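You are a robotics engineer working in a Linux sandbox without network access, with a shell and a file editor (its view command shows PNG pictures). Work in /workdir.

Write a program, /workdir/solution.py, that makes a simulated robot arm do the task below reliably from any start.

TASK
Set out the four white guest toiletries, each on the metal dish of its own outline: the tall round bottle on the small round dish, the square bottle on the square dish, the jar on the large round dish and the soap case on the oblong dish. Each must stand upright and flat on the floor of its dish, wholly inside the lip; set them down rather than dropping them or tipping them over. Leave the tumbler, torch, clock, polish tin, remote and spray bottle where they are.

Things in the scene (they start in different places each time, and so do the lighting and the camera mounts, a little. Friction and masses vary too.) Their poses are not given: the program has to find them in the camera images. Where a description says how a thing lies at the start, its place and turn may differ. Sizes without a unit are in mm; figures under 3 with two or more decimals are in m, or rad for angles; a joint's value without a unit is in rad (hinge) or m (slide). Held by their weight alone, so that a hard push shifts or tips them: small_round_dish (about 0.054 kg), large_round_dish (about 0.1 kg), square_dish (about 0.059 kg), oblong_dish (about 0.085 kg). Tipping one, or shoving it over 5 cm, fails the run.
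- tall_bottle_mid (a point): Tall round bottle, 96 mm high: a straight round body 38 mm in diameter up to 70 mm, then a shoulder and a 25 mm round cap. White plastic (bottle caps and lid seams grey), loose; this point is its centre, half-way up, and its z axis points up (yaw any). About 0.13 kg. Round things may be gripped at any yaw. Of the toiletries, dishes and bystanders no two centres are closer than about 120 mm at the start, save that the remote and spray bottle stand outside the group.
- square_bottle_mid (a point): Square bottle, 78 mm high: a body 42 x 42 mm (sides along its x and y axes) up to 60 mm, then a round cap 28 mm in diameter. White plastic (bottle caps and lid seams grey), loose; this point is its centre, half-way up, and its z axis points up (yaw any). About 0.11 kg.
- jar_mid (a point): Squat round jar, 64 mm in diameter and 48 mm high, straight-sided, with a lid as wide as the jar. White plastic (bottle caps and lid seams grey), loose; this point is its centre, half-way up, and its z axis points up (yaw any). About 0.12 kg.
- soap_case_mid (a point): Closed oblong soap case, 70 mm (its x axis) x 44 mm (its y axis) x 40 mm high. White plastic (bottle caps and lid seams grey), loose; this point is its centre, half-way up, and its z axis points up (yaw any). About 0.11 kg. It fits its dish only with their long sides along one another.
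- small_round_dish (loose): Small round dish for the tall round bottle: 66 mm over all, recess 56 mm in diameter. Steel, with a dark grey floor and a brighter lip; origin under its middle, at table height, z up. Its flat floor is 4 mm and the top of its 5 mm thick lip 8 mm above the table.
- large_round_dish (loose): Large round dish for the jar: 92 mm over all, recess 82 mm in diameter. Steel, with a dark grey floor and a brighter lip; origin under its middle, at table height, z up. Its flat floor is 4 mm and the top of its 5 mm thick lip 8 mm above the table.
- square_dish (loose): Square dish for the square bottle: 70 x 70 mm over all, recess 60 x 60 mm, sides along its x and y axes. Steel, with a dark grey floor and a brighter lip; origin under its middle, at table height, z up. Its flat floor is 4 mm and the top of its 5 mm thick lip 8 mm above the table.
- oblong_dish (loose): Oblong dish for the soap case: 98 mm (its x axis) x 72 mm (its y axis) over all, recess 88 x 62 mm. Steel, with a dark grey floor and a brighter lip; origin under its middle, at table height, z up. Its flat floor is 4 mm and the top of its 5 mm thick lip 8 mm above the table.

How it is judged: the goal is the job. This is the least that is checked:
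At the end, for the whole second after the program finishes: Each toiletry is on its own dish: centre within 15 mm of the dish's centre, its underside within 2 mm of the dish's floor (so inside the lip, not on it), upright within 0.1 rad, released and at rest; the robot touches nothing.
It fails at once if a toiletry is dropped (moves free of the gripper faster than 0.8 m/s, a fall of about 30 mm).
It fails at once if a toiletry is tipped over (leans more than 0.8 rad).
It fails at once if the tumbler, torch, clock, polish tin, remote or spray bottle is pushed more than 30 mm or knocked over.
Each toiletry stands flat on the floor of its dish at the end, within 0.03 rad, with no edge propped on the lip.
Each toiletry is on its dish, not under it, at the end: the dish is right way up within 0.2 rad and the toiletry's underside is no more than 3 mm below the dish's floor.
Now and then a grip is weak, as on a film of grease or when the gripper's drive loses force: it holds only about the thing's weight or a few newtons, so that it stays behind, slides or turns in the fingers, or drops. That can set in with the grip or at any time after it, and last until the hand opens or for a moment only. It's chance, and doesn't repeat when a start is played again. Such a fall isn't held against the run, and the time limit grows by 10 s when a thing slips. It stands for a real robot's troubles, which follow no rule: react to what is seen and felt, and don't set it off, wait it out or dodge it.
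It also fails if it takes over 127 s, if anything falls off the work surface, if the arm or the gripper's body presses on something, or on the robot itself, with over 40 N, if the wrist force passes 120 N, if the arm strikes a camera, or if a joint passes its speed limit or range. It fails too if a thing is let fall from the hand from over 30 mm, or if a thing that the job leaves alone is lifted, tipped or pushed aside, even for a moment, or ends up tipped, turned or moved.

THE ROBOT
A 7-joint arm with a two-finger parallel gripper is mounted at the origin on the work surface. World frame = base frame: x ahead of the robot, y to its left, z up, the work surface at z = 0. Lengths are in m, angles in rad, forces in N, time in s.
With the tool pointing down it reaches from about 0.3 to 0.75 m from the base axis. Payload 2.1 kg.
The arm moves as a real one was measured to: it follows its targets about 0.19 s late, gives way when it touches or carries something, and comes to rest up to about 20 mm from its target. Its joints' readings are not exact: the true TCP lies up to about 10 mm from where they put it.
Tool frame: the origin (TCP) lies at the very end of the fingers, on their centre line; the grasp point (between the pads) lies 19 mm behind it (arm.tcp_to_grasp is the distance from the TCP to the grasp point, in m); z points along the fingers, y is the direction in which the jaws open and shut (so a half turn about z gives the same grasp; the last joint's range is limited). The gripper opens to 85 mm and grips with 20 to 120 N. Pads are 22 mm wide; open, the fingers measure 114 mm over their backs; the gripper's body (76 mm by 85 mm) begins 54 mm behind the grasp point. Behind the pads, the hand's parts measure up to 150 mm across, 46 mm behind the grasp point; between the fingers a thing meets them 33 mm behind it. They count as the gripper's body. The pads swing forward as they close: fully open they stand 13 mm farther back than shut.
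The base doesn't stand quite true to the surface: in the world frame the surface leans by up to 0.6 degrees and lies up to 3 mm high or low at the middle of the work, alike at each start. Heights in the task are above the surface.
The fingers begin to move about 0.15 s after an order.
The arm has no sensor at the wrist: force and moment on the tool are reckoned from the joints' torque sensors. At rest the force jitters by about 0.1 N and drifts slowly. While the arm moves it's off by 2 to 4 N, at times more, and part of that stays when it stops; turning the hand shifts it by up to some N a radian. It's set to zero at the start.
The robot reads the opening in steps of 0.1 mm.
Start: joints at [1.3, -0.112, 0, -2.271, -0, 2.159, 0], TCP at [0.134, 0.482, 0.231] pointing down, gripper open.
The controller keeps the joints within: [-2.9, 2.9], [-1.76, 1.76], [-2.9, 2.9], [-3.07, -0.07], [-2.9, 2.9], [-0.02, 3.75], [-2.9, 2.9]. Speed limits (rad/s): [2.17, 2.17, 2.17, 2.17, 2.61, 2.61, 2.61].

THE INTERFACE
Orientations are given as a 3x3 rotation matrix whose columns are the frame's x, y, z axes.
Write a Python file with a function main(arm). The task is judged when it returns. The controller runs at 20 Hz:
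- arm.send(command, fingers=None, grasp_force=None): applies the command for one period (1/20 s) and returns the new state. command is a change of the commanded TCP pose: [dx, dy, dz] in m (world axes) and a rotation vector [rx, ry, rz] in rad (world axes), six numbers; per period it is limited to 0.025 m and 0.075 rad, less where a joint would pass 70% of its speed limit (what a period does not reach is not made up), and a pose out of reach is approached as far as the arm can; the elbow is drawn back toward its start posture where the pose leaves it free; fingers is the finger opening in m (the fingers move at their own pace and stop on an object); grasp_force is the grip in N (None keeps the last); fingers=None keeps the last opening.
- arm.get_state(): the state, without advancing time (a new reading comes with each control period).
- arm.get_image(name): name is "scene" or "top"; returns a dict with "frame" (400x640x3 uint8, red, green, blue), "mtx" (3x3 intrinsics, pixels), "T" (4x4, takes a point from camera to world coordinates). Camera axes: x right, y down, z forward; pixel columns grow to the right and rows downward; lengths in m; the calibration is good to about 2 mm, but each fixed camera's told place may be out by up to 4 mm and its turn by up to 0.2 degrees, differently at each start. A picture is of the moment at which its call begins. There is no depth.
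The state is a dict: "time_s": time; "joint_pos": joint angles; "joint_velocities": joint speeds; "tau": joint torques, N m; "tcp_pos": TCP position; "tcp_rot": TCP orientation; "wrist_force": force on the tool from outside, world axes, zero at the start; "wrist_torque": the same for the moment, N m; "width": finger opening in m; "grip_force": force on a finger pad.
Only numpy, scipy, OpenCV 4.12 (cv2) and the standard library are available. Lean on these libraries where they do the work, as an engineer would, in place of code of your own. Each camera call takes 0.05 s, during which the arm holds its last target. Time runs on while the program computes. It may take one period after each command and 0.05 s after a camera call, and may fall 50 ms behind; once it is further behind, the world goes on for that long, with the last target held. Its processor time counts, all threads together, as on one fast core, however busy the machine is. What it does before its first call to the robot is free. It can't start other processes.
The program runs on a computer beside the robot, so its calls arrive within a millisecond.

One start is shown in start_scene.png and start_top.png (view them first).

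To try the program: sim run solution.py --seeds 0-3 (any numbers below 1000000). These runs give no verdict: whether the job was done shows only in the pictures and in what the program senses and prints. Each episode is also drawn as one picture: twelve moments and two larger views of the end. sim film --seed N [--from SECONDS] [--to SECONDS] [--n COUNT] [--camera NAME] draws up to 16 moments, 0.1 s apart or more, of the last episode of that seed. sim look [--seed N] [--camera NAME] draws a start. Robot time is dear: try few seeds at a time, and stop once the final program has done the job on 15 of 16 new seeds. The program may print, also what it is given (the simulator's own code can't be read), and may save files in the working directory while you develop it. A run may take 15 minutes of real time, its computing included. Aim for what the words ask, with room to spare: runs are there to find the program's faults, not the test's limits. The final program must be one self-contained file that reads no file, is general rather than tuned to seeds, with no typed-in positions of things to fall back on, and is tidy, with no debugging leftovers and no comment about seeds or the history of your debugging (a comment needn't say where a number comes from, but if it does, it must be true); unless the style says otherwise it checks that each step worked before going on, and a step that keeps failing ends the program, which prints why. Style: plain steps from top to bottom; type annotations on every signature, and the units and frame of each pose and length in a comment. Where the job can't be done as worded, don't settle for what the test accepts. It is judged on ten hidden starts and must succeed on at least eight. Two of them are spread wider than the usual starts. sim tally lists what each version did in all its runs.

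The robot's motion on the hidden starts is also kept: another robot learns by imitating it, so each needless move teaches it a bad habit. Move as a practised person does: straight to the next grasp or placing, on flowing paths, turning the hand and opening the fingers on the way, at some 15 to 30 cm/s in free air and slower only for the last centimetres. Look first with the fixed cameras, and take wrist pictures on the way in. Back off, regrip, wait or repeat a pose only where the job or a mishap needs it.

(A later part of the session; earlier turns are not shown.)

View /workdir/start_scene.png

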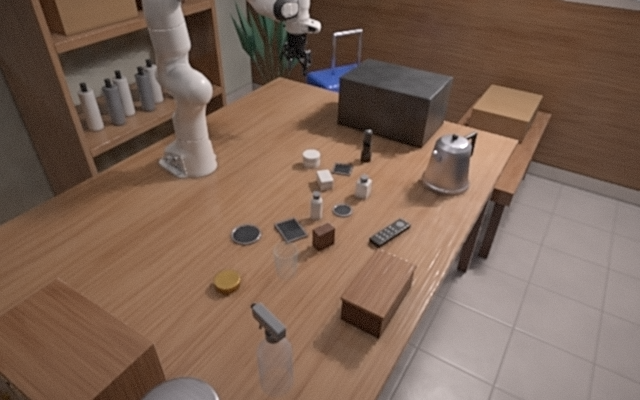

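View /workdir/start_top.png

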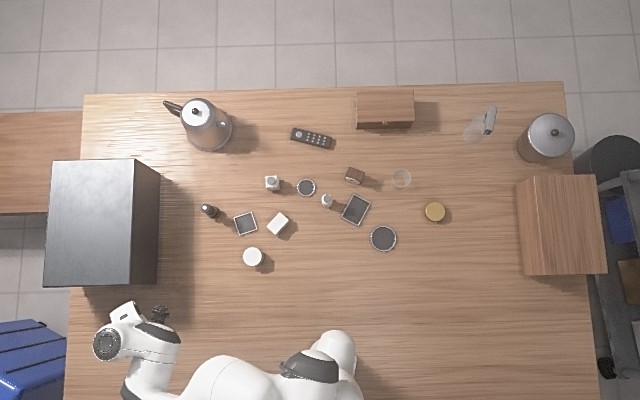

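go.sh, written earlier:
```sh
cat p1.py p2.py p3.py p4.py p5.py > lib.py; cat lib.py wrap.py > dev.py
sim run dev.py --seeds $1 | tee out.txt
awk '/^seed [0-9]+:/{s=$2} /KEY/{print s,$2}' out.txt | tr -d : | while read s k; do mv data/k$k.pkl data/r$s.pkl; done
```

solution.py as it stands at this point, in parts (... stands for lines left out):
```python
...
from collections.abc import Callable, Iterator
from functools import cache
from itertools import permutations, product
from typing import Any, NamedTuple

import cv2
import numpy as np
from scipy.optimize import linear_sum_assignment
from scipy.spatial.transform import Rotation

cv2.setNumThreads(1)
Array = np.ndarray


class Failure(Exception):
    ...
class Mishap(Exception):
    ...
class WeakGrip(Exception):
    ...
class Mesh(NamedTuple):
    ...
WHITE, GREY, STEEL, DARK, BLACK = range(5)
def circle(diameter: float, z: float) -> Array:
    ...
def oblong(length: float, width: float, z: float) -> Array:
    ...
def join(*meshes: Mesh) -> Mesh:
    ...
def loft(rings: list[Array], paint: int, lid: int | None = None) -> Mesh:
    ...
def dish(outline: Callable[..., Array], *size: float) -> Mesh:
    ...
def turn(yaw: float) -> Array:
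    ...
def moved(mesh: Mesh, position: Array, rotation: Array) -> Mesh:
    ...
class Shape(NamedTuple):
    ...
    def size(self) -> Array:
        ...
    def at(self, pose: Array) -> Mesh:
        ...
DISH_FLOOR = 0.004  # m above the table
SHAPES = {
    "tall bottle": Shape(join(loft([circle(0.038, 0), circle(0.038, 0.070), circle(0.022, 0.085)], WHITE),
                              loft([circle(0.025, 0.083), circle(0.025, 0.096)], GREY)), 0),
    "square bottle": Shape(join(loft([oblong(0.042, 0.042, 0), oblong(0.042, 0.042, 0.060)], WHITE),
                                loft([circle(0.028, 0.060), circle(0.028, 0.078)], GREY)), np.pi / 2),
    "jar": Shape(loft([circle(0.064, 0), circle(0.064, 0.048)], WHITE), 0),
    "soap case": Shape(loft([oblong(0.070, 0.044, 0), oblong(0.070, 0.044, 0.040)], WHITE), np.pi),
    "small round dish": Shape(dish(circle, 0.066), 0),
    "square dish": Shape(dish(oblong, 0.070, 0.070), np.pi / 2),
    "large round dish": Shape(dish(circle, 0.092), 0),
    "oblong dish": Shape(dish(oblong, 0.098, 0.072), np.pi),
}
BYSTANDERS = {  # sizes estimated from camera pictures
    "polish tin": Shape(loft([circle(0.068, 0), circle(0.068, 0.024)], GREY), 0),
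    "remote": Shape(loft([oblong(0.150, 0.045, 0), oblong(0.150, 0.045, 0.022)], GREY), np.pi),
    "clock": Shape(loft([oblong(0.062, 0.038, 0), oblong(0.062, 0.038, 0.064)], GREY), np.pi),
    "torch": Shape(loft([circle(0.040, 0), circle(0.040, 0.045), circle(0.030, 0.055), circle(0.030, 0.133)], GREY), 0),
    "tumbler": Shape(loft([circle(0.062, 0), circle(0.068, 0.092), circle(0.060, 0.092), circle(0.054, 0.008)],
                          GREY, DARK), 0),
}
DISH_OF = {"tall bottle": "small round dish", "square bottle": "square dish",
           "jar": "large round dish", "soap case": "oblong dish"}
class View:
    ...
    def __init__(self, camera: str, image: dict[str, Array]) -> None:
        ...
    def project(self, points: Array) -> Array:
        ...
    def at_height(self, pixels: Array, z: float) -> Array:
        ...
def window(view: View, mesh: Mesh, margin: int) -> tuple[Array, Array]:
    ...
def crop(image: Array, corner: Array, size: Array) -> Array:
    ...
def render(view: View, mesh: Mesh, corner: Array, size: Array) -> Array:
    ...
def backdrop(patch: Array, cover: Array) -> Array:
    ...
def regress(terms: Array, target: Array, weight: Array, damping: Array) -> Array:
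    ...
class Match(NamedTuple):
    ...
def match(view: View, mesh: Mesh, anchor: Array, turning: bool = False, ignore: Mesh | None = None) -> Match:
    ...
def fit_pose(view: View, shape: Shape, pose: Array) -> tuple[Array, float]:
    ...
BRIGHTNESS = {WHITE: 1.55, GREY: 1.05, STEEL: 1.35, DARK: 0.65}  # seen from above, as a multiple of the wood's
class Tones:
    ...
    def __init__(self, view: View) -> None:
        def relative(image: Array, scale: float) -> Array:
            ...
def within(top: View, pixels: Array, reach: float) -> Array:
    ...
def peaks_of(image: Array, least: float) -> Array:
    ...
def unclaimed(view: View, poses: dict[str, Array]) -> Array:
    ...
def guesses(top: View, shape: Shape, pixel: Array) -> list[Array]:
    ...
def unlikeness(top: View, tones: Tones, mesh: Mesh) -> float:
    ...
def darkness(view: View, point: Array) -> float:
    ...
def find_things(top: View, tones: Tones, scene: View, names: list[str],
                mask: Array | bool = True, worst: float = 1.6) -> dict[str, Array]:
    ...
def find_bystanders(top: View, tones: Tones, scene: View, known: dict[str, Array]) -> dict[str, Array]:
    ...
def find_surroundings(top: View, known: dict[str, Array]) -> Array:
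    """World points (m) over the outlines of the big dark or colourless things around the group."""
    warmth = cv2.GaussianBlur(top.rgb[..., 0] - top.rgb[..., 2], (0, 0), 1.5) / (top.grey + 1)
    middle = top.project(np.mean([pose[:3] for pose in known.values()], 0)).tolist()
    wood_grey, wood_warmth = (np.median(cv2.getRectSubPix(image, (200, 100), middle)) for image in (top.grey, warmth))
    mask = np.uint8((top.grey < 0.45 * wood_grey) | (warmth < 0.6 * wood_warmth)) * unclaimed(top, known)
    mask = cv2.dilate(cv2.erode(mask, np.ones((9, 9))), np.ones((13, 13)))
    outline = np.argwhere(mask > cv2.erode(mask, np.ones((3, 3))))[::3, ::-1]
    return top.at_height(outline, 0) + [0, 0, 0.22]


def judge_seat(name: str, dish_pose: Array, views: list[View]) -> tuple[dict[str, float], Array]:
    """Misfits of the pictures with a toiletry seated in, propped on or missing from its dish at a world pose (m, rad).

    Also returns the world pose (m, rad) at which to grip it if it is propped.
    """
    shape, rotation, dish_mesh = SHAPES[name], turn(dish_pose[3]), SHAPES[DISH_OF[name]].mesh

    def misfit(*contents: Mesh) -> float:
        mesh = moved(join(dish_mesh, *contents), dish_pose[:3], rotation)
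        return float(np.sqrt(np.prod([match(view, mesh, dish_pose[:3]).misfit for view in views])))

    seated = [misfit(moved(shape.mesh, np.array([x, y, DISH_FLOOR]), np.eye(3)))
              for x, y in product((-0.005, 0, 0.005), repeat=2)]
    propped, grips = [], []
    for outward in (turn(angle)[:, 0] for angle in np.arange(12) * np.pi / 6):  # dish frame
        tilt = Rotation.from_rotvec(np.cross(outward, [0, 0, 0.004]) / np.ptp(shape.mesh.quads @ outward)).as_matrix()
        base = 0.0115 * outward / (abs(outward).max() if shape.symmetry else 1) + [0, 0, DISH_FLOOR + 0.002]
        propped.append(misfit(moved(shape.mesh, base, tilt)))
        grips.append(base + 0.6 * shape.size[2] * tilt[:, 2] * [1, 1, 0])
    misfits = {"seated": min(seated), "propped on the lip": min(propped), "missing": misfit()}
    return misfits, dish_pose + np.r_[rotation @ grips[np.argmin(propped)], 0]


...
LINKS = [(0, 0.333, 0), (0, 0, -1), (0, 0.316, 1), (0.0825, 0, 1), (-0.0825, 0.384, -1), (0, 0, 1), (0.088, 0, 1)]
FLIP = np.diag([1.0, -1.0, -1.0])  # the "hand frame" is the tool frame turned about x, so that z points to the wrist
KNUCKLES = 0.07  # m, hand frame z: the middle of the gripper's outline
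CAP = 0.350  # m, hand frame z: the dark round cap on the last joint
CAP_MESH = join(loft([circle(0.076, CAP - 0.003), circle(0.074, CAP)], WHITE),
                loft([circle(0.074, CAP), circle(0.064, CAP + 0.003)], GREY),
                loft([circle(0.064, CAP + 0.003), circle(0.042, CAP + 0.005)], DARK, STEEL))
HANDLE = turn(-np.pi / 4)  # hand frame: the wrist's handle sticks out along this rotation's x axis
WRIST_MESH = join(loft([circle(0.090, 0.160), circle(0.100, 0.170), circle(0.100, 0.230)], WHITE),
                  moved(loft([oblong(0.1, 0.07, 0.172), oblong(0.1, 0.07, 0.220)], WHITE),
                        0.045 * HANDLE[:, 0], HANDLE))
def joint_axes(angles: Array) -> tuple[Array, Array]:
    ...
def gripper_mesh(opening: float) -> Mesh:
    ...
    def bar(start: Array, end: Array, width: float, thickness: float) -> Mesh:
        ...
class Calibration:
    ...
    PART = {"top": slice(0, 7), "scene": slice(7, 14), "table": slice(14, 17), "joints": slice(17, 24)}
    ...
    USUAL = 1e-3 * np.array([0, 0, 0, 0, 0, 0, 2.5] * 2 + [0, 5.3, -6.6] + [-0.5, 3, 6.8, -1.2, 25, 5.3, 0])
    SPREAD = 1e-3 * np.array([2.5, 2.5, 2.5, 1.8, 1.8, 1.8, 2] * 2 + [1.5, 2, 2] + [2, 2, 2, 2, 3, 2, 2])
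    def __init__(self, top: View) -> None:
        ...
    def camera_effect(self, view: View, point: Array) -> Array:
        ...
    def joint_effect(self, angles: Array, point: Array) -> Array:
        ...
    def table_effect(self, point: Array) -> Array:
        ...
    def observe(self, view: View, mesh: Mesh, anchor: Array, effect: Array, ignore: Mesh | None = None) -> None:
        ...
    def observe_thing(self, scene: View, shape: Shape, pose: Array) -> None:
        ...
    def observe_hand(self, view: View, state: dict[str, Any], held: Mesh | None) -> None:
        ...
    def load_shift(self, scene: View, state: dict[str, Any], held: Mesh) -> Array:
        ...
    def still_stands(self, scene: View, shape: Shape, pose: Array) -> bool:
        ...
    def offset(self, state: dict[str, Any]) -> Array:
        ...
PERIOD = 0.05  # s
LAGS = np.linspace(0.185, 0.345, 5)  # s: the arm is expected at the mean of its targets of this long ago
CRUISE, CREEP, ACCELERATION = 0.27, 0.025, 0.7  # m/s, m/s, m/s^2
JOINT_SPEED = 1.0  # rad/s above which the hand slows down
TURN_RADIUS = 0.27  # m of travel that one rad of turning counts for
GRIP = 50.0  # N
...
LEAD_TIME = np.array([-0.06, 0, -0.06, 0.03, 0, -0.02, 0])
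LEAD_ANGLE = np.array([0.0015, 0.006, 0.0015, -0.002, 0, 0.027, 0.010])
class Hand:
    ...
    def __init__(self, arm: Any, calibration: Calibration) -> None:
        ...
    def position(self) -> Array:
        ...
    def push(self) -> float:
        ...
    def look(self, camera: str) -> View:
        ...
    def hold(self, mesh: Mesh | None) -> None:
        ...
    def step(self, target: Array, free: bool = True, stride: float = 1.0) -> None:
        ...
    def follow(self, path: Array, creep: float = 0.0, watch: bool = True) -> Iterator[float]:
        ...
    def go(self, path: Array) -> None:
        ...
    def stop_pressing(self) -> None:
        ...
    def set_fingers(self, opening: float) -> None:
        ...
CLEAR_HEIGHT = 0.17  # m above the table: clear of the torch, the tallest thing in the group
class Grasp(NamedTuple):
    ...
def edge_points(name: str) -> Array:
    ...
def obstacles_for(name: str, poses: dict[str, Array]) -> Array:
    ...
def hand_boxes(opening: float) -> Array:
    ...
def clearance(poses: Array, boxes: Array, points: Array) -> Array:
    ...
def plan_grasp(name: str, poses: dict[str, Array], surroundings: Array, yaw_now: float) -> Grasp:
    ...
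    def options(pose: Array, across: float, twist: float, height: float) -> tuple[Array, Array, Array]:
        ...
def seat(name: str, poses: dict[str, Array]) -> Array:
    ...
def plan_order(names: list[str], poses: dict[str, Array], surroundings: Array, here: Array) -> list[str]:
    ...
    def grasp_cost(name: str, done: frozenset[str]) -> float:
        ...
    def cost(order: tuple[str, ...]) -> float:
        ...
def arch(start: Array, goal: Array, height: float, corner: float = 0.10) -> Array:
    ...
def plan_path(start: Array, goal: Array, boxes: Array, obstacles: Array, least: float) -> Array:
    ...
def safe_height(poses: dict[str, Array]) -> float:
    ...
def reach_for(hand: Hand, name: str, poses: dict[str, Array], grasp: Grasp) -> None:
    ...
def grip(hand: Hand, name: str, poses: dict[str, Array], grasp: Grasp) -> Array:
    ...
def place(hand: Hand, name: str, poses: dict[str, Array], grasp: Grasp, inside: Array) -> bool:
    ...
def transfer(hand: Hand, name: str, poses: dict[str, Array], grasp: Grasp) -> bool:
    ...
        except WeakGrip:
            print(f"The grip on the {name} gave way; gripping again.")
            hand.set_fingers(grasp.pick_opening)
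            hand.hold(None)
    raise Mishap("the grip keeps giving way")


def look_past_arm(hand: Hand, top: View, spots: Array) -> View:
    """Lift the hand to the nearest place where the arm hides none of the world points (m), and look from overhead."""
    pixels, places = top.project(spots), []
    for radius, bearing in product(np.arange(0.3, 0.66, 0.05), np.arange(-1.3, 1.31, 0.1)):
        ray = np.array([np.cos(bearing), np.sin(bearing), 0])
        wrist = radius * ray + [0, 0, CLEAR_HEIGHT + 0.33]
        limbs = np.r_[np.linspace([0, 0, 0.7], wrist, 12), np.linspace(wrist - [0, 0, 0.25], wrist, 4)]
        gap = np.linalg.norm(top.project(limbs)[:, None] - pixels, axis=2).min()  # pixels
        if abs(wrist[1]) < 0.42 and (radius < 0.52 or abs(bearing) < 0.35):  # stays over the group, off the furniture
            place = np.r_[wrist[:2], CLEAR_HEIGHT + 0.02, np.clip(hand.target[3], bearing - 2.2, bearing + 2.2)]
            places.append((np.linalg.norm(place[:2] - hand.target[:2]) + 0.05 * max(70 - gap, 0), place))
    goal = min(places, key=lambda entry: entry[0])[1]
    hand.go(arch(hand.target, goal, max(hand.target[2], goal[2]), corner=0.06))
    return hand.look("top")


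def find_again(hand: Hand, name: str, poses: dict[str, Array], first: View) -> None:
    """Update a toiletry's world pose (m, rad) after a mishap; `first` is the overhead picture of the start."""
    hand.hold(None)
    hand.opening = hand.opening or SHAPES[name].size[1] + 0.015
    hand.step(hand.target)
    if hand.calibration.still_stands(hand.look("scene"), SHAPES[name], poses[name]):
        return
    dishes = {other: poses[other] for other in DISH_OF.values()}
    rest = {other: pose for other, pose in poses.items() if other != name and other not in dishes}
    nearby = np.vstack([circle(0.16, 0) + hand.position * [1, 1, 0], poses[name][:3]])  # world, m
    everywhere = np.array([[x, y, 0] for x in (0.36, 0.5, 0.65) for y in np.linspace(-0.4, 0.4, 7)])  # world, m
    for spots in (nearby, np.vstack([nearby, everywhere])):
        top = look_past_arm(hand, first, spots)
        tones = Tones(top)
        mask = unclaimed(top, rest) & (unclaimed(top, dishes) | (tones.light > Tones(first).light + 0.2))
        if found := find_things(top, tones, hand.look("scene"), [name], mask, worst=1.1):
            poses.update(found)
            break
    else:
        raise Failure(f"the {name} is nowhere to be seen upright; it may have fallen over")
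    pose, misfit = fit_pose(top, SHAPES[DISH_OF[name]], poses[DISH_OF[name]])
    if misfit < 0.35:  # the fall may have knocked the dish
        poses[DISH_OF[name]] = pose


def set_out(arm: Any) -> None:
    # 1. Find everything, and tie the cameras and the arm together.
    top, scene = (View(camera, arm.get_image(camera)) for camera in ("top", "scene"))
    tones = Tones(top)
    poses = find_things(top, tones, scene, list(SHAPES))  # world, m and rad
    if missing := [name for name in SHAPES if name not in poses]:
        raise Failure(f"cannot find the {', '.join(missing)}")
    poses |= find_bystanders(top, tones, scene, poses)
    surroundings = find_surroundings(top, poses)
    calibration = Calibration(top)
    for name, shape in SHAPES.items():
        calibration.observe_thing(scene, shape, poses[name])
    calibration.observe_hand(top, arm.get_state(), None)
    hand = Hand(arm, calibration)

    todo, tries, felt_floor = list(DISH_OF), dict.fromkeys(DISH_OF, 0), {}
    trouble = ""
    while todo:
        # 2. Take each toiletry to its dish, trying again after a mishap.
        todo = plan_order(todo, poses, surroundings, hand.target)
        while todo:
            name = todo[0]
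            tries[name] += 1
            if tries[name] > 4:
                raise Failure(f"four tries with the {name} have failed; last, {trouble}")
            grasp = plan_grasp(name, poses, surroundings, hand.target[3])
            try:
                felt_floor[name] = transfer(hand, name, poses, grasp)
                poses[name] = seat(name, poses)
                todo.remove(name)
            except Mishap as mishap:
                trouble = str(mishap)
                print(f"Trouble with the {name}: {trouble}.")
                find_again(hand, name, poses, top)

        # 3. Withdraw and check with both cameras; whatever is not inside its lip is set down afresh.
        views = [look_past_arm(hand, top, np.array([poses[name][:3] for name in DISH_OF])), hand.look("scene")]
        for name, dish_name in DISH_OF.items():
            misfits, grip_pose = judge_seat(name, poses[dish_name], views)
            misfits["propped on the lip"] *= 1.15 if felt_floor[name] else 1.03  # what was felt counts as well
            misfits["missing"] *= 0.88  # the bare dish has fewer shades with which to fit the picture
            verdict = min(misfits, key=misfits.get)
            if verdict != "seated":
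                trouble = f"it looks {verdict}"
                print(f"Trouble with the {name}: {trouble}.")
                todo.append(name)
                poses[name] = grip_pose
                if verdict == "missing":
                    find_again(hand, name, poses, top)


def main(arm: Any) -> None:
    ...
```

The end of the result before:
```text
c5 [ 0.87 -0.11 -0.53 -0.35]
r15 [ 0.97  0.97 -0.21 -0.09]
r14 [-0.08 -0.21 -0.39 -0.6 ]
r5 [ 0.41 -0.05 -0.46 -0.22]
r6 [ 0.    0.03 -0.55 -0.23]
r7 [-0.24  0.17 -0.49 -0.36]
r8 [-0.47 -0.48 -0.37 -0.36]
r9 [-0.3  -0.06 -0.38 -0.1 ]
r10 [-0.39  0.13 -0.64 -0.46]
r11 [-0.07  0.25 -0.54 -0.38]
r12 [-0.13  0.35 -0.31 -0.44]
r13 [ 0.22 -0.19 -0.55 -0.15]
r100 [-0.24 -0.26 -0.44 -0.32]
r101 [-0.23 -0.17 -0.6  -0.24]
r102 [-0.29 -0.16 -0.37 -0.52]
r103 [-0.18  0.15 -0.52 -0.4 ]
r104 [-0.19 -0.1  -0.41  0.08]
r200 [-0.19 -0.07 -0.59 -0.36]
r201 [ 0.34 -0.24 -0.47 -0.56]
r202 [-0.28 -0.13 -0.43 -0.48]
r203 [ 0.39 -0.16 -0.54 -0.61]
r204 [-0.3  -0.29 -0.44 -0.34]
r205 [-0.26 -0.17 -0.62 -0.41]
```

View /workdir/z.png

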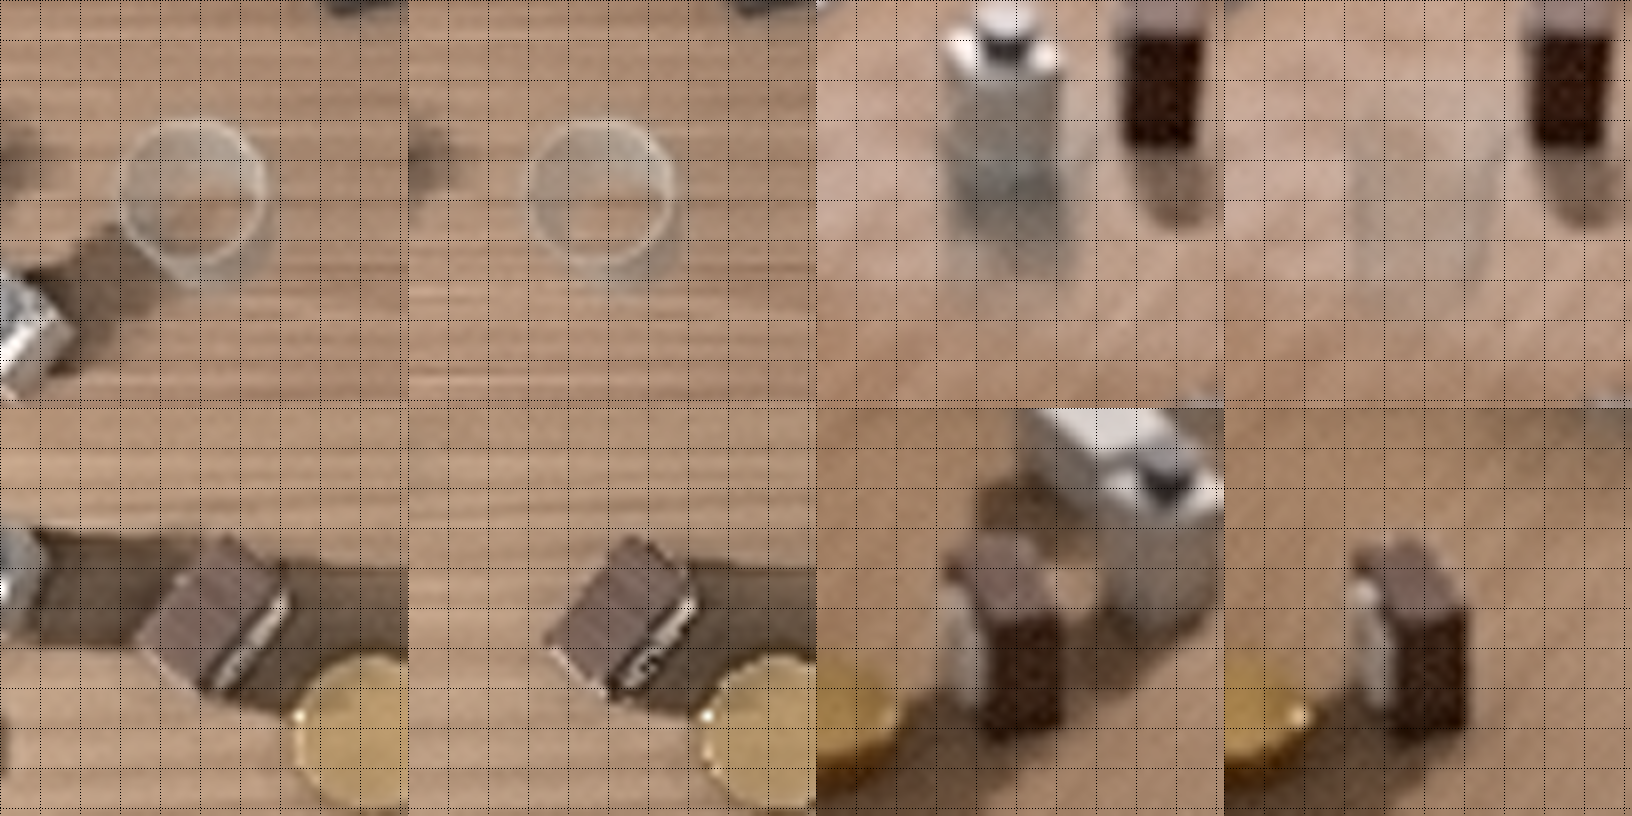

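```bash
cd /workdir; python3 - <<'E'
def rep(s,a,b):
    assert a in s,a
    return s.replace(a,b)
s=open('p2.py').read()
s=rep(s,"def judge_seat",'''def unchanged(before: View, after: View, mesh: Mesh) -> bool:
    """Whether two pictures from one camera look alike where a world mesh is."""
    patches = [crop(view.grey, *window(before, mesh, -1)) for view in (before, after)]
    return cv2.matchTemplate(*patches, cv2.TM_CCOEFF_NORMED).item() > 0.7


def judge_seat''')
s=rep(s,'''    return top.at_height(outline, 0) + [0, 0, 0.22]''','''    return top.at_height(outline, 0) + [0, 0, 0.22]  # m: all are taken to be this high''')
open('p2.py','w').write(s)
s=open('p5.py').read()
s=rep(s,'''*= 0.88  # the bare dish has fewer shades with which to fit the picture''','''*= 0.8 if unchanged(top, views[0], SHAPES[dish_name].at(poses[dish_name])) else 1.1''')
a=s.index("def look_past_arm");b=s.index("    hand.go(arch(")
s=s[:a]+'''def look_past_arm(hand: Hand, first: list[View], spots: Array) -> list[View]:
    """Lift the hand to the nearest place where the arm hides none of the world points (m), and take both pictures.

    `first` and the result each hold an overhead and a side picture.
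    """
    places = []
    for radius, bearing in product(np.arange(0.3, 0.66, 0.05), np.arange(-1.3, 1.31, 0.1)):
        wrist = np.array([radius * np.cos(bearing), radius * np.sin(bearing), CLEAR_HEIGHT + 0.33])  # world, m
        if abs(wrist[1]) < 0.42 and (radius < 0.52 or abs(bearing) < 0.35):  # stays over the group, off the furniture
            limbs = np.r_[np.linspace([0, 0, 0.7], wrist, 12), np.linspace(wrist - [0, 0, 0.28], wrist, 6)]  # world, m
            gaps = [cdist(view.project(limbs), view.project(spots)).min() for view in first]  # pixels
            hiding = 0.05 * max(70 - gaps[0], 0) + 0.004 * max(40 - gaps[1], 0)
            pose = np.r_[wrist[:2], CLEAR_HEIGHT + 0.02, np.clip(hand.target[3], bearing - 2.2, bearing + 2.2)]
            places.append((np.linalg.norm(pose[:2] - hand.target[:2]) + hiding, pose))
    goal = min(places, key=lambda entry: entry[0])[1]  # world, m and rad
'''+s[b:]
s=rep(s,'    return hand.look("top")','    return [hand.look(view.camera) for view in first]')
s=rep(s,"first: View) -> None:","first: list[View]) -> None:");s=rep(s,"`first` is the overhead picture of the start","`first` holds the pictures of the start")
s=rep(s,"        top = look_past_arm","        top, scene = look_past_arm");s=rep(s,"Tones(first)","Tones(first[0])");s=rep(s,'tones, hand.look("scene"), [name]',"tones, scene, [name]")
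s=rep(s,'top, scene = (View(camera, arm.get_image(camera)) for camera in ("top", "scene"))','first = top, scene = [View(camera, arm.get_image(camera)) for camera in ("top", "scene")]')
s=rep(s,"poses, top)","poses, first)");s=rep(s,'[look_past_arm(hand, top, np.array([poses[name][:3] for name in DISH_OF])), hand.look("scene")]',"look_past_arm(hand, first, np.array([poses[name][:3] for name in DISH_OF]))")
s=rep(s,"def set_out(arm: Any) -> None:\n",'def set_out(arm: Any) -> None:\n    """The whole job; raises Failure if it cannot be done."""\n')
open('p5.py','w').write(s)
s=open('p1.py').read();s=rep(s,"from scipy.spatial.transform","from scipy.spatial.distance import cdist\nfrom scipy.spatial.transform");open('p1.py','w').write(s)
E
head -1 go.sh | bash; awk 'length>120{print FILENAME": "FNR}' solution.py; wc -l solution.py; sed -n '/^# -* moving/,$p' solution.py
```

```text
solution.py: 443
1009 solution.py
# ---------------------------------------------------------------- moving

PERIOD = 0.05  # s
LAGS = np.linspace(0.185, 0.345, 5)  # s: the arm is expected at the mean of its targets of this long ago
CRUISE, CREEP, ACCELERATION = 0.27, 0.025, 0.7  # m/s, m/s, m/s^2
JOINT_SPEED = 1.0  # rad/s above which the hand slows down
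TURN_RADIUS = 0.27  # m of travel that one rad of turning counts for
GRIP = 50.0  # N
# Each joint's target is led by this time (s) and angle (rad) while it moves, so that all joints keep in step.
LEAD_TIME = np.array([-0.06, 0, -0.06, 0.03, 0, -0.02, 0])
LEAD_ANGLE = np.array([0.0015, 0.006, 0.0015, -0.002, 0, 0.027, 0.010])


class Hand:
    """Steers the downward-pointing hand to world poses, making up for friction, sag and reading errors."""

    def __init__(self, arm: Any, calibration: Calibration) -> None:
        self.arm, self.calibration = arm, calibration
        self.state = arm.get_state()
        self.offset = calibration.offset(self.state)  # m and rad, world axes; follows the calibration smoothly
        x_axis = self.state["tcp_rot"][:, 0]
        self.target = np.r_[self.position, np.arctan2(x_axis[1], x_axis[0])]  # world pose, m and rad
        self.history = [np.r_[self.state["time_s"] - PERIOD, self.target]]  # recent targets with their times
        self.error = np.zeros(6)  # m and rad, world axes
        self.lead = np.zeros(7)  # rad, per joint
        self.joint_speed = 0.0  # rad/s, the highest that the last step asked for
        self.correction = np.zeros(6)  # m and rad, world axes
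        self.forces = [self.state["wrist_force"][2]]  # N, world z
        self.opening = 0.085  # m, as ordered
        self.held: Mesh | None = None  # m, hand frame
        self.load_shift = np.zeros(6)  # m and rad, world axes: added to the offset while something is held

    @property
    def position(self) -> Array:
        """Best estimate of the TCP's world position (m)."""
        return self.state["tcp_pos"] + self.offset[:3]

    @property
    def push(self) -> float:
        """Upward force (N) on the hand, above its recent level."""
        return self.forces[-1] - np.median(self.forces[-24:])

    def look(self, camera: str) -> View:
        """Take a picture, and use it to improve the calibration."""
        state = self.arm.get_state()
        self.history.append(np.r_[state["time_s"], self.target])
        view = View(camera, self.arm.get_image(camera))
        self.calibration.observe_hand(view, state, self.held)
        if self.held and camera == "scene":
            self.load_shift[:2] = self.calibration.load_shift(view, state, self.held)
        return view

    def hold(self, mesh: Mesh | None) -> None:
        """Note what is now between the fingers (m, hand frame)."""
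        self.held, self.load_shift = mesh, np.zeros(6)

    def step(self, target: Array, free: bool = True, stride: float = 1.0) -> None:
        """Command a world pose (m, rad) for one period, with joint leads and PID feedback.

        Corrections only build up while the hand is `free`. `stride` is how many periods' travel the step covers.
        """
        self.state = self.arm.get_state()
        now = self.state["time_s"]
        times, *poses = np.transpose(self.history)
        due = np.array([np.interp(now - LAGS, times, values).mean() for values in poses])
        drift = 0.3 * free * (self.calibration.offset(self.state) + self.load_shift - self.offset)
        self.offset = self.offset + drift
        twist = Rotation.from_matrix(turn(due[3]) @ FLIP @ self.state["tcp_rot"].T).as_rotvec()
        error = np.r_[due[:3] - self.state["tcp_pos"], twist] - self.offset
        move = np.insert(target - self.target, 3, [0, 0])
        points, axes = joint_axes(self.state["joint_pos"])
        jacobian = np.c_[np.cross(axes, self.state["tcp_pos"] - points), axes].T
        speeds = np.linalg.pinv(jacobian) @ move / (PERIOD * stride)
        self.joint_speed = abs(speeds).max()
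        self.lead += 0.5 * (LEAD_TIME * speeds + LEAD_ANGLE * np.tanh(speeds / 0.04) - self.lead) * free
        correction = 0.55 * error + 1.05 * (error - self.error) + jacobian @ self.lead
        limit = np.repeat([0.005, 0.02], 3)
        gain = 1.6 if np.linalg.norm(move) < 0.1 * PERIOD else 0.7  # 1/s: firmer on the slow last stretch
        lost = error - np.clip(error, -3 * limit, 3 * limit)  # so large an error means that a command was cut short
        command = move - drift + correction - self.correction
        command += (gain * np.clip(error, -limit, limit) + 1.5 * lost) * PERIOD * free
        self.target, self.error, self.correction = target, error, correction
        self.history = self.history[-10:] + [np.r_[now, target]]
        self.state = self.arm.send(command, fingers=self.opening, grasp_force=GRIP)
        self.forces.append(self.state["wrist_force"][2])

    def follow(self, path: Array, creep: float = 0.0, watch: bool = True) -> Iterator[float]:
        """Move along world poses (m, rad), slowly for the last `creep` m, yielding the way left (m) each period.

        With `watch`, each camera takes one look at the hand on the way in.
        """
        marks = np.r_[0, np.cumsum(np.linalg.norm(np.diff(path, axis=0) * [1, 1, 1, TURN_RADIUS], axis=1))]
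        looks = [(0.16 + creep, "top"), (0.11 + creep, "scene")] * watch  # m of way left
        cruise = np.clip(np.sqrt(0.5 * np.linalg.norm(path[-1, :2] - path[0, :2])), 0.12, CRUISE)  # for tight arches
        left, speed, looked = marks[-1], 0.0, False
        while left > 0:
            looking = bool(looks) and left < looks[0][0] and not looked
            speed = (speed + ACCELERATION * PERIOD) / max(1, self.joint_speed / JOINT_SPEED)
            speed = min(speed, cruise, CREEP + 2.8 * max(left - creep, 0))
            stride = 1.5 if looking or looked else 1.0  # bridges the pause of a look
            left = max(left - speed * PERIOD * stride, 0)
            self.step(np.array([np.interp(marks[-1] - left, marks, values) for values in path.T]), stride=stride)
            yield left
            if looked := looking:
                self.look(looks.pop(0)[1])
        for _ in range(12):
            if np.linalg.norm(self.position - self.target[:3]) < 0.003:
                return
            self.step(self.target)
            yield 0.0

    def go(self, path: Array) -> None:
        """Move along world poses (m, rad) without taking pictures."""
        for _ in self.follow(path, watch=False):
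            pass

    def stop_pressing(self) -> None:
        """Bring the target back up to the height at which the hand was stopped."""
        height = self.position[2] - 0.002
        while self.target[2] < height:
            self.step(np.r_[self.target[:2], min(height, self.target[2] + 0.015), self.target[3]], free=False)

    def set_fingers(self, opening: float) -> None:
        """Order an opening (m) and wait until the fingers stop; the wait is used for pictures."""
        self.opening = opening
        for camera in ("scene", "top"):
            self.step(self.target, free=False)
            self.look(camera)
        self.step(self.target, free=False)
        for _ in range(30):
            before = self.state["width"]
            self.step(self.target, free=False)
            if abs(self.state["width"] - opening) < 0.002 or abs(self.state["width"] - before) < 0.0003:
                return


# ---------------------------------------------------------------- planning

CLEAR_HEIGHT = 0.17  # m above the table: clear of the torch, the tallest thing in the group


class Grasp(NamedTuple):
    cost: float
    width: float  # m, of the toiletry between the pads
    height: float  # m, of the TCP above the toiletry's underside
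    pick_yaw: float  # rad, world
    pick_opening: float  # m
    place_yaw: float  # rad, world
    place_opening: float  # m


@cache
def edge_points(name: str) -> Array:
    """Points (m, the thing's own frame) about a centimetre apart on the edges that a hand from above could meet."""
    quads = (SHAPES | BYSTANDERS)[name].mesh.quads
    points = np.linspace(quads[:, 2], quads[:, 3], 12).reshape(-1, 3)
    points = points[np.argsort(-points[:, 2] - np.hypot(points[:, 0], points[:, 1]))]
    return points[np.unique(np.round(points / 0.009), axis=0, return_index=True)[1]]


def obstacles_for(name: str, poses: dict[str, Array]) -> Array:
    """World points (m) on everything but the named toiletry and the dishes, which the fingertips stay above."""
    return np.vstack([edge_points(other) @ turn(pose[3]).T + pose[:3] for other, pose in poses.items()
                      if other != name and other not in DISH_OF.values()])


def hand_boxes(opening: float) -> Array:
    """Boxes round the hand at an opening (m): rows of centre x, y, half size x, y and lowest z (m, hand frame)."""
    tip = 0.0572 - np.sqrt(0.0575 ** 2 - (opening / 2 - 0.0057) ** 2)  # the pads swing back as they open
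    return np.array([[0, 0, 0.011, opening / 2 + 0.013, tip],
                     [0, 0, 0.019, opening / 2 + 0.020, tip + 0.028],
                     [0, 0, 0.015, opening / 2 + 0.032, tip + 0.040],
                     [0, 0, 0.015, 0.070, 0.075],
                     [0, 0, 0.038, 0.043, 0.073],
                     [0, 0, 0.048, 0.048, 0.160],
                     [0.045, -0.045, 0.040, 0.040, 0.170]])


def clearance(poses: Array, boxes: Array, points: Array) -> Array:
    """Distance (m) from world points (m) to the hand's boxes and all above them, at each world pose (m, rad)."""
    near = ((points[:, :2] > poses[:, :2].min(0) - 0.15) & (points[:, :2] < poses[:, :2].max(0) + 0.15)).all(1)
    dx, dy, z = np.moveaxis(points[near] - poses[:, None, :3], -1, 0)
    cos, sin = np.cos(poses[:, 3:]), np.sin(poses[:, 3:])
    x, y = cos * dx + sin * dy, cos * dy - sin * dx
    return np.min([np.maximum(np.maximum(abs(x - cx) - hx, abs(y - cy) - hy), low - z).min(1, initial=0.1)
                   for cx, cy, hx, hy, low in boxes], 0)


def plan_grasp(name: str, poses: dict[str, Array], surroundings: Array, yaw_now: float) -> Grasp:
    """The grasp that leaves most room at both ends and needs least turning from a world yaw (rad)."""
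    shape, obstacles = SHAPES[name], obstacles_for(name, poses)
    length, width, tall = shape.size
    lowest = max(0.011, tall - 0.046)  # m above its underside: pads on the body, palm clear of the top

    def options(pose: Array, across: float, twist: float, height: float) -> tuple[Array, Array, Array]:
        """Cost, world yaw (rad) and best opening (m) of each way to hold the toiletry at a world pose (m, rad)."""
        yaws = pose[3] + twist + np.arange(-30, 31) * (shape.symmetry or np.pi / 16)
        last_joint = np.arctan2(pose[1], pose[0]) - yaws
        yaws, last_joint = yaws[abs(last_joint) < 2.3], last_joint[abs(last_joint) < 2.3]
        hands = np.c_[np.tile(pose[:3] + [0, 0, height], (len(yaws), 1)), yaws]
        openings = np.unique(np.minimum(across + np.array([0.015, 0.021, 0.028]), 0.085))
        costs = np.array([(np.maximum(0.020 - clearance(hands, hand_boxes(opening), obstacles), 0) / 0.005) ** 2
                          + ((across + 0.028 - opening) / 0.009) ** 2 for opening in openings])
        hemmed_in = np.clip((0.04 - clearance(hands, hand_boxes(0.085), surroundings)) / 0.01, 0, 5)
        return costs.min(0) + hemmed_in + 0.15 * last_joint ** 2, yaws, openings[costs.argmin(0)]

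    sides = [(width, 0.0)] + [(length, np.pi / 2)] * (shape.symmetry == np.pi)
    way, grasps = (seat(name, poses) - poses[name])[:2], []
    for (across, twist), extra in product(sides, (0.0, 0.008)):
        pick_costs, picks, pick_openings = options(poses[name], across, twist, lowest + extra)
        place_costs, places, place_openings = options(seat(name, poses), across, twist, lowest + extra)
        if np.linalg.norm(way) < 0.02:  # propped on the lip: jaws that close along its lean set it upright
            pick_costs += 8 * np.cos(picks - np.arctan2(way[1], way[0])) ** 2
        costs = (pick_costs + 0.7 * abs(picks - yaw_now))[:, None] + place_costs + abs(picks[:, None] - places)
        i, j = np.unravel_index(costs.argmin(), costs.shape)
        grasps.append(Grasp(costs[i, j] + extra / 0.004, across, lowest + extra,
                            picks[i], pick_openings[i], places[j], place_openings[j]))
    return min(grasps)


def seat(name: str, poses: dict[str, Array]) -> Array:
    """World pose (m, rad) of a toiletry in the middle of its dish."""
    return poses[DISH_OF[name]] + [0, 0, DISH_FLOOR, 0]


def plan_order(names: list[str], poses: dict[str, Array], surroundings: Array, here: Array) -> list[str]:
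    """The order with the roomiest grasps and the least travel from a world pose (m, rad)."""
    @cache
    def grasp_cost(name: str, done: frozenset[str]) -> float:
        return plan_grasp(name, poses | {other: seat(other, poses) for other in done}, surroundings, 0.0).cost

    def cost(order: tuple[str, ...]) -> float:
        starts = [here] + [seat(name, poses) for name in order]
        return sum(grasp_cost(name, frozenset(order[:i])) + np.linalg.norm((poses[name] - starts[i])[:2]) / TURN_RADIUS
                   for i, name in enumerate(order))

    return list(min(permutations(names), key=cost))


def arch(start: Array, goal: Array, height: float, corner: float = 0.10) -> Array:
    """World poses (m, rad) up from start, over at a world height (m) and down to goal, with rounded corners (m)."""
    span = max(np.linalg.norm(goal[:2] - start[:2]), 0.01)
    run = min(1.2 * corner, span / 2)
    rise, fall = np.clip([height - start[2] - 0.025, height - goal[2] - 0.04], 0, corner)
    t = np.linspace(0, 1, 20)[:, None]
    bezier = np.c_[(1 - t) ** 2, 2 * t * (1 - t), t ** 2]
    along, z = np.vstack([[0, start[2]], bezier @ [[0, height - rise], [0, height], [run, height]],
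                          np.linspace([run, height], [span - run, height], 30),
                          bezier @ [[span - run, height], [span, height], [span, height - fall]], [span, goal[2]]]).T
    path = start + np.outer(along / span, goal - start)
    path[:, 2] = z
    radius = np.hypot(path[:, 0], path[:, 1])
    bulge = max(0, min(0.36, radius[0], radius[-1]) - radius.min())  # keeps away from the robot's own base
    path[:, :2] *= (1 + bulge * np.sin(np.pi * along / span) / radius)[:, None]
    return path


def plan_path(start: Array, goal: Array, boxes: Array, obstacles: Array, least: float) -> Array:
    """The lowest arch between two world poses (m, rad), from world height `least` (m) up, that clears the obstacles."""
    least = max(least, start[2], goal[2])
    ends = clearance(np.array([start, goal]), boxes, obstacles) - 0.003
    most = max(least, CLEAR_HEIGHT + 0.04 - boxes[:, 4].min())
    for height, corner in product(np.arange(least, most + 0.001, 0.02), (0.10, 0.06)):
        path = arch(start, goal, height, corner)
        away = np.linalg.norm(path[:, None, :2] - [start[:2], goal[:2]], axis=2)
        if (clearance(path, boxes, obstacles) >= np.minimum((ends + 0.7 * away).min(1), 0.028)).all():
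            break
    return path


# ---------------------------------------------------------------- the steps

def safe_height(poses: dict[str, Array]) -> float:
    """Height (m) above the table below which nothing may travel: high if a bystander could not be located."""
    return 0.06 if all(name in poses for name in ("clock", "torch", "tumbler")) else CLEAR_HEIGHT


def reach_for(hand: Hand, name: str, poses: dict[str, Array], grasp: Grasp) -> None:
    """Bring the open fingers down round a toiletry; `poses` are world poses (m, rad)."""
    pose = poses[name]
    goal = np.r_[pose[:2], pose[2] + grasp.height, grasp.pick_yaw]  # world, m and rad
    least = max(safe_height(poses), SHAPES[name].size[2] + 0.075)  # m, world z
    boxes = hand_boxes(max(hand.opening, grasp.pick_opening))
    path = plan_path(hand.target, goal + [0, 0, 0.015, 0], boxes, obstacles_for(name, poses), least)
    tight = grasp.pick_opening - grasp.width < 0.018
    for left in hand.follow(np.vstack([path, goal]), creep=0.012 * tight):
        if hand.target[2] > path[:, 2].max() - 0.015:
            hand.opening = grasp.pick_opening
        if left < 0.12 and hand.push > 9:
            hand.stop_pressing()
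            raise Mishap("the hand met something on the way down")
    if np.linalg.norm(hand.position - goal[:3]) > 0.009:
        raise Mishap("the hand did not reach it")


def grip(hand: Hand, name: str, poses: dict[str, Array], grasp: Grasp) -> Array:
    """Close on a toiletry. Returns where the middle of its underside is in the hand frame (m)."""
    hand.set_fingers(0.0)
    if abs(hand.state["width"] - grasp.width) > 0.004:
        hand.set_fingers(grasp.pick_opening)
        raise Mishap("the fingers did not close on its width")
    pose = poses[name]  # world, m and rad
    inside = turn(-grasp.pick_yaw) @ (pose[:3] - hand.position) * [1, 0, 1]  # the jaws have centred it
    poses[name] = np.r_[hand.position + turn(grasp.pick_yaw) @ inside, pose[3]]
    hand.hold(moved(SHAPES[name].mesh, inside, turn(pose[3] - grasp.pick_yaw)))
    return inside


def place(hand: Hand, name: str, poses: dict[str, Array], grasp: Grasp, inside: Array) -> bool:
    """Carry a toiletry, held at `inside` (m, hand frame), to its dish, lower it until it touches and let go.

    Returns whether it was felt to touch at the height of the dish's floor.
    """
    goal = np.r_[seat(name, poses)[:3] - turn(grasp.place_yaw) @ inside, grasp.place_yaw]  # world, m and rad
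    load = np.r_[inside[:2], np.ptp(hand.held.quads, axis=(0, 1))[:2] / 2, inside[2] - 0.015]  # it may slide down
    boxes = np.vstack([hand_boxes(grasp.width), load])
    lift = safe_height(poses) if np.linalg.norm((goal - hand.target)[:2]) > 0.03 else 0.025  # m above the table
    path = plan_path(hand.target, goal + [0, 0, 0.012, 0], boxes, obstacles_for(name, poses), lift - inside[2])
    start, height, touched = hand.position, hand.position[2], False  # world, m
    for left in hand.follow(np.vstack([path, goal - [0, 0, 0.015, 0]]), creep=0.020):
        if hand.state["grip_force"] < 0.6 * GRIP and np.linalg.norm(hand.position - start) < 0.008:
            hand.go(np.array([hand.target, path[0]]))
            raise WeakGrip
        if hand.state["width"] < grasp.width / 2:
            raise Mishap("it slipped out of the fingers")
        sinking, height = height - hand.position[2], hand.position[2]
        if left < 0.06 and np.allclose(hand.target[:2], goal[:2], atol=0.001):
            stalled, at_floor = sinking < 0.0005, height < goal[2] + 0.002
            if touched := (stalled and hand.push > 3.5) or (at_floor and hand.push > 2.5):
                break
    hand.stop_pressing()
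    hand.set_fingers(grasp.place_opening)
    hand.hold(None)
    if hand.state["width"] < grasp.place_opening - 0.005:
        raise Failure(f"the fingers will not let go of the {name}")
    return touched and height - goal[2] < 0.0025


def transfer(hand: Hand, name: str, poses: dict[str, Array], grasp: Grasp) -> bool:
    """Take a toiletry from its world pose (m, rad) to its dish. Returns whether it was felt to touch the floor."""
    reach_for(hand, name, poses, grasp)
    for _ in range(3):
        inside = grip(hand, name, poses, grasp)  # m, hand frame
        try:
            return place(hand, name, poses, grasp, inside)
        except WeakGrip:
            print(f"The grip on the {name} gave way; gripping again.")
            hand.set_fingers(grasp.pick_opening)
            hand.hold(None)
    raise Mishap("the grip keeps giving way")


def look_past_arm(hand: Hand, first: list[View], spots: Array) -> list[View]:
    """Lift the hand to the nearest place where the arm hides none of the world points (m), and take both pictures.

    `first` and the result each hold an overhead and a side picture.
    """
    places = []
    for radius, bearing in product(np.arange(0.3, 0.66, 0.05), np.arange(-1.3, 1.31, 0.1)):
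        wrist = np.array([radius * np.cos(bearing), radius * np.sin(bearing), CLEAR_HEIGHT + 0.33])  # world, m
        if abs(wrist[1]) < 0.42 and (radius < 0.52 or abs(bearing) < 0.35):  # stays over the group, off the furniture
            limbs = np.r_[np.linspace([0, 0, 0.7], wrist, 12), np.linspace(wrist - [0, 0, 0.28], wrist, 6)]  # world, m
            gaps = [cdist(view.project(limbs), view.project(spots)).min() for view in first]  # pixels
            hiding = 0.05 * max(70 - gaps[0], 0) + 0.004 * max(40 - gaps[1], 0)
            pose = np.r_[wrist[:2], CLEAR_HEIGHT + 0.02, np.clip(hand.target[3], bearing - 2.2, bearing + 2.2)]
            places.append((np.linalg.norm(pose[:2] - hand.target[:2]) + hiding, pose))
    goal = min(places, key=lambda entry: entry[0])[1]  # world, m and rad
    hand.go(arch(hand.target, goal, max(hand.target[2], goal[2]), corner=0.06))
    return [hand.look(view.camera) for view in first]


def find_again(hand: Hand, name: str, poses: dict[str, Array], first: list[View]) -> None:
    """Update a toiletry's world pose (m, rad) after a mishap; `first` holds the pictures of the start."""
    hand.hold(None)
    hand.opening = hand.opening or SHAPES[name].size[1] + 0.015
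    hand.step(hand.target)
    if hand.calibration.still_stands(hand.look("scene"), SHAPES[name], poses[name]):
        return
    dishes = {other: poses[other] for other in DISH_OF.values()}
    rest = {other: pose for other, pose in poses.items() if other != name and other not in dishes}
    nearby = np.vstack([circle(0.16, 0) + hand.position * [1, 1, 0], poses[name][:3]])  # world, m
    everywhere = np.array([[x, y, 0] for x in (0.36, 0.5, 0.65) for y in np.linspace(-0.4, 0.4, 7)])  # world, m
    for spots in (nearby, np.vstack([nearby, everywhere])):
        top, scene = look_past_arm(hand, first, spots)
        tones = Tones(top)
        mask = unclaimed(top, rest) & (unclaimed(top, dishes) | (tones.light > Tones(first[0]).light + 0.2))
        if found := find_things(top, tones, scene, [name], mask, worst=1.1):
            poses.update(found)
            break
    else:
        raise Failure(f"the {name} is nowhere to be seen upright; it may have fallen over")
    pose, misfit = fit_pose(top, SHAPES[DISH_OF[name]], poses[DISH_OF[name]])
    if misfit < 0.35:  # the fall may have knocked the dish
        poses[DISH_OF[name]] = pose


def set_out(arm: Any) -> None:
    """The whole job; raises Failure if it cannot be done."""
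    # 1. Find everything, and tie the cameras and the arm together.
    first = top, scene = [View(camera, arm.get_image(camera)) for camera in ("top", "scene")]
    tones = Tones(top)
    poses = find_things(top, tones, scene, list(SHAPES))  # world, m and rad
    if missing := [name for name in SHAPES if name not in poses]:
        raise Failure(f"cannot find the {', '.join(missing)}")
    poses |= find_bystanders(top, tones, scene, poses)
    surroundings = find_surroundings(top, poses)
    calibration = Calibration(top)
    for name, shape in SHAPES.items():
        calibration.observe_thing(scene, shape, poses[name])
    calibration.observe_hand(top, arm.get_state(), None)
    hand = Hand(arm, calibration)

    todo, tries, felt_floor = list(DISH_OF), dict.fromkeys(DISH_OF, 0), {}
    trouble = ""
    while todo:
        # 2. Take each toiletry to its dish, trying again after a mishap.
        todo = plan_order(todo, poses, surroundings, hand.target)
        while todo:
            name = todo[0]
            tries[name] += 1
            if tries[name] > 4:
                raise Failure(f"four tries with the {name} have failed; last, {trouble}")
            grasp = plan_grasp(name, poses, surroundings, hand.target[3])
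            try:
                felt_floor[name] = transfer(hand, name, poses, grasp)
                poses[name] = seat(name, poses)
                todo.remove(name)
            except Mishap as mishap:
                trouble = str(mishap)
                print(f"Trouble with the {name}: {trouble}.")
                find_again(hand, name, poses, first)

        # 3. Withdraw and check with both cameras; whatever is not inside its lip is set down afresh.
        views = look_past_arm(hand, first, np.array([poses[name][:3] for name in DISH_OF]))
        for name, dish_name in DISH_OF.items():
            misfits, grip_pose = judge_seat(name, poses[dish_name], views)
            misfits["propped on the lip"] *= 1.15 if felt_floor[name] else 1.03  # what was felt counts as well
            misfits["missing"] *= 0.8 if unchanged(top, views[0], SHAPES[dish_name].at(poses[dish_name])) else 1.1
            verdict = min(misfits, key=misfits.get)
            if verdict != "seated":
                trouble = f"it looks {verdict}"
                print(f"Trouble with the {name}: {trouble}.")
                todo.append(name)
                poses[name] = grip_pose
                if verdict == "missing":
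                    find_again(hand, name, poses, first)


def main(arm: Any) -> None:
    try:
        set_out(arm)
        print("All four toiletries stand on their dishes.")
    except Failure as failure:
        print(f"Stopped: {failure}.")
```

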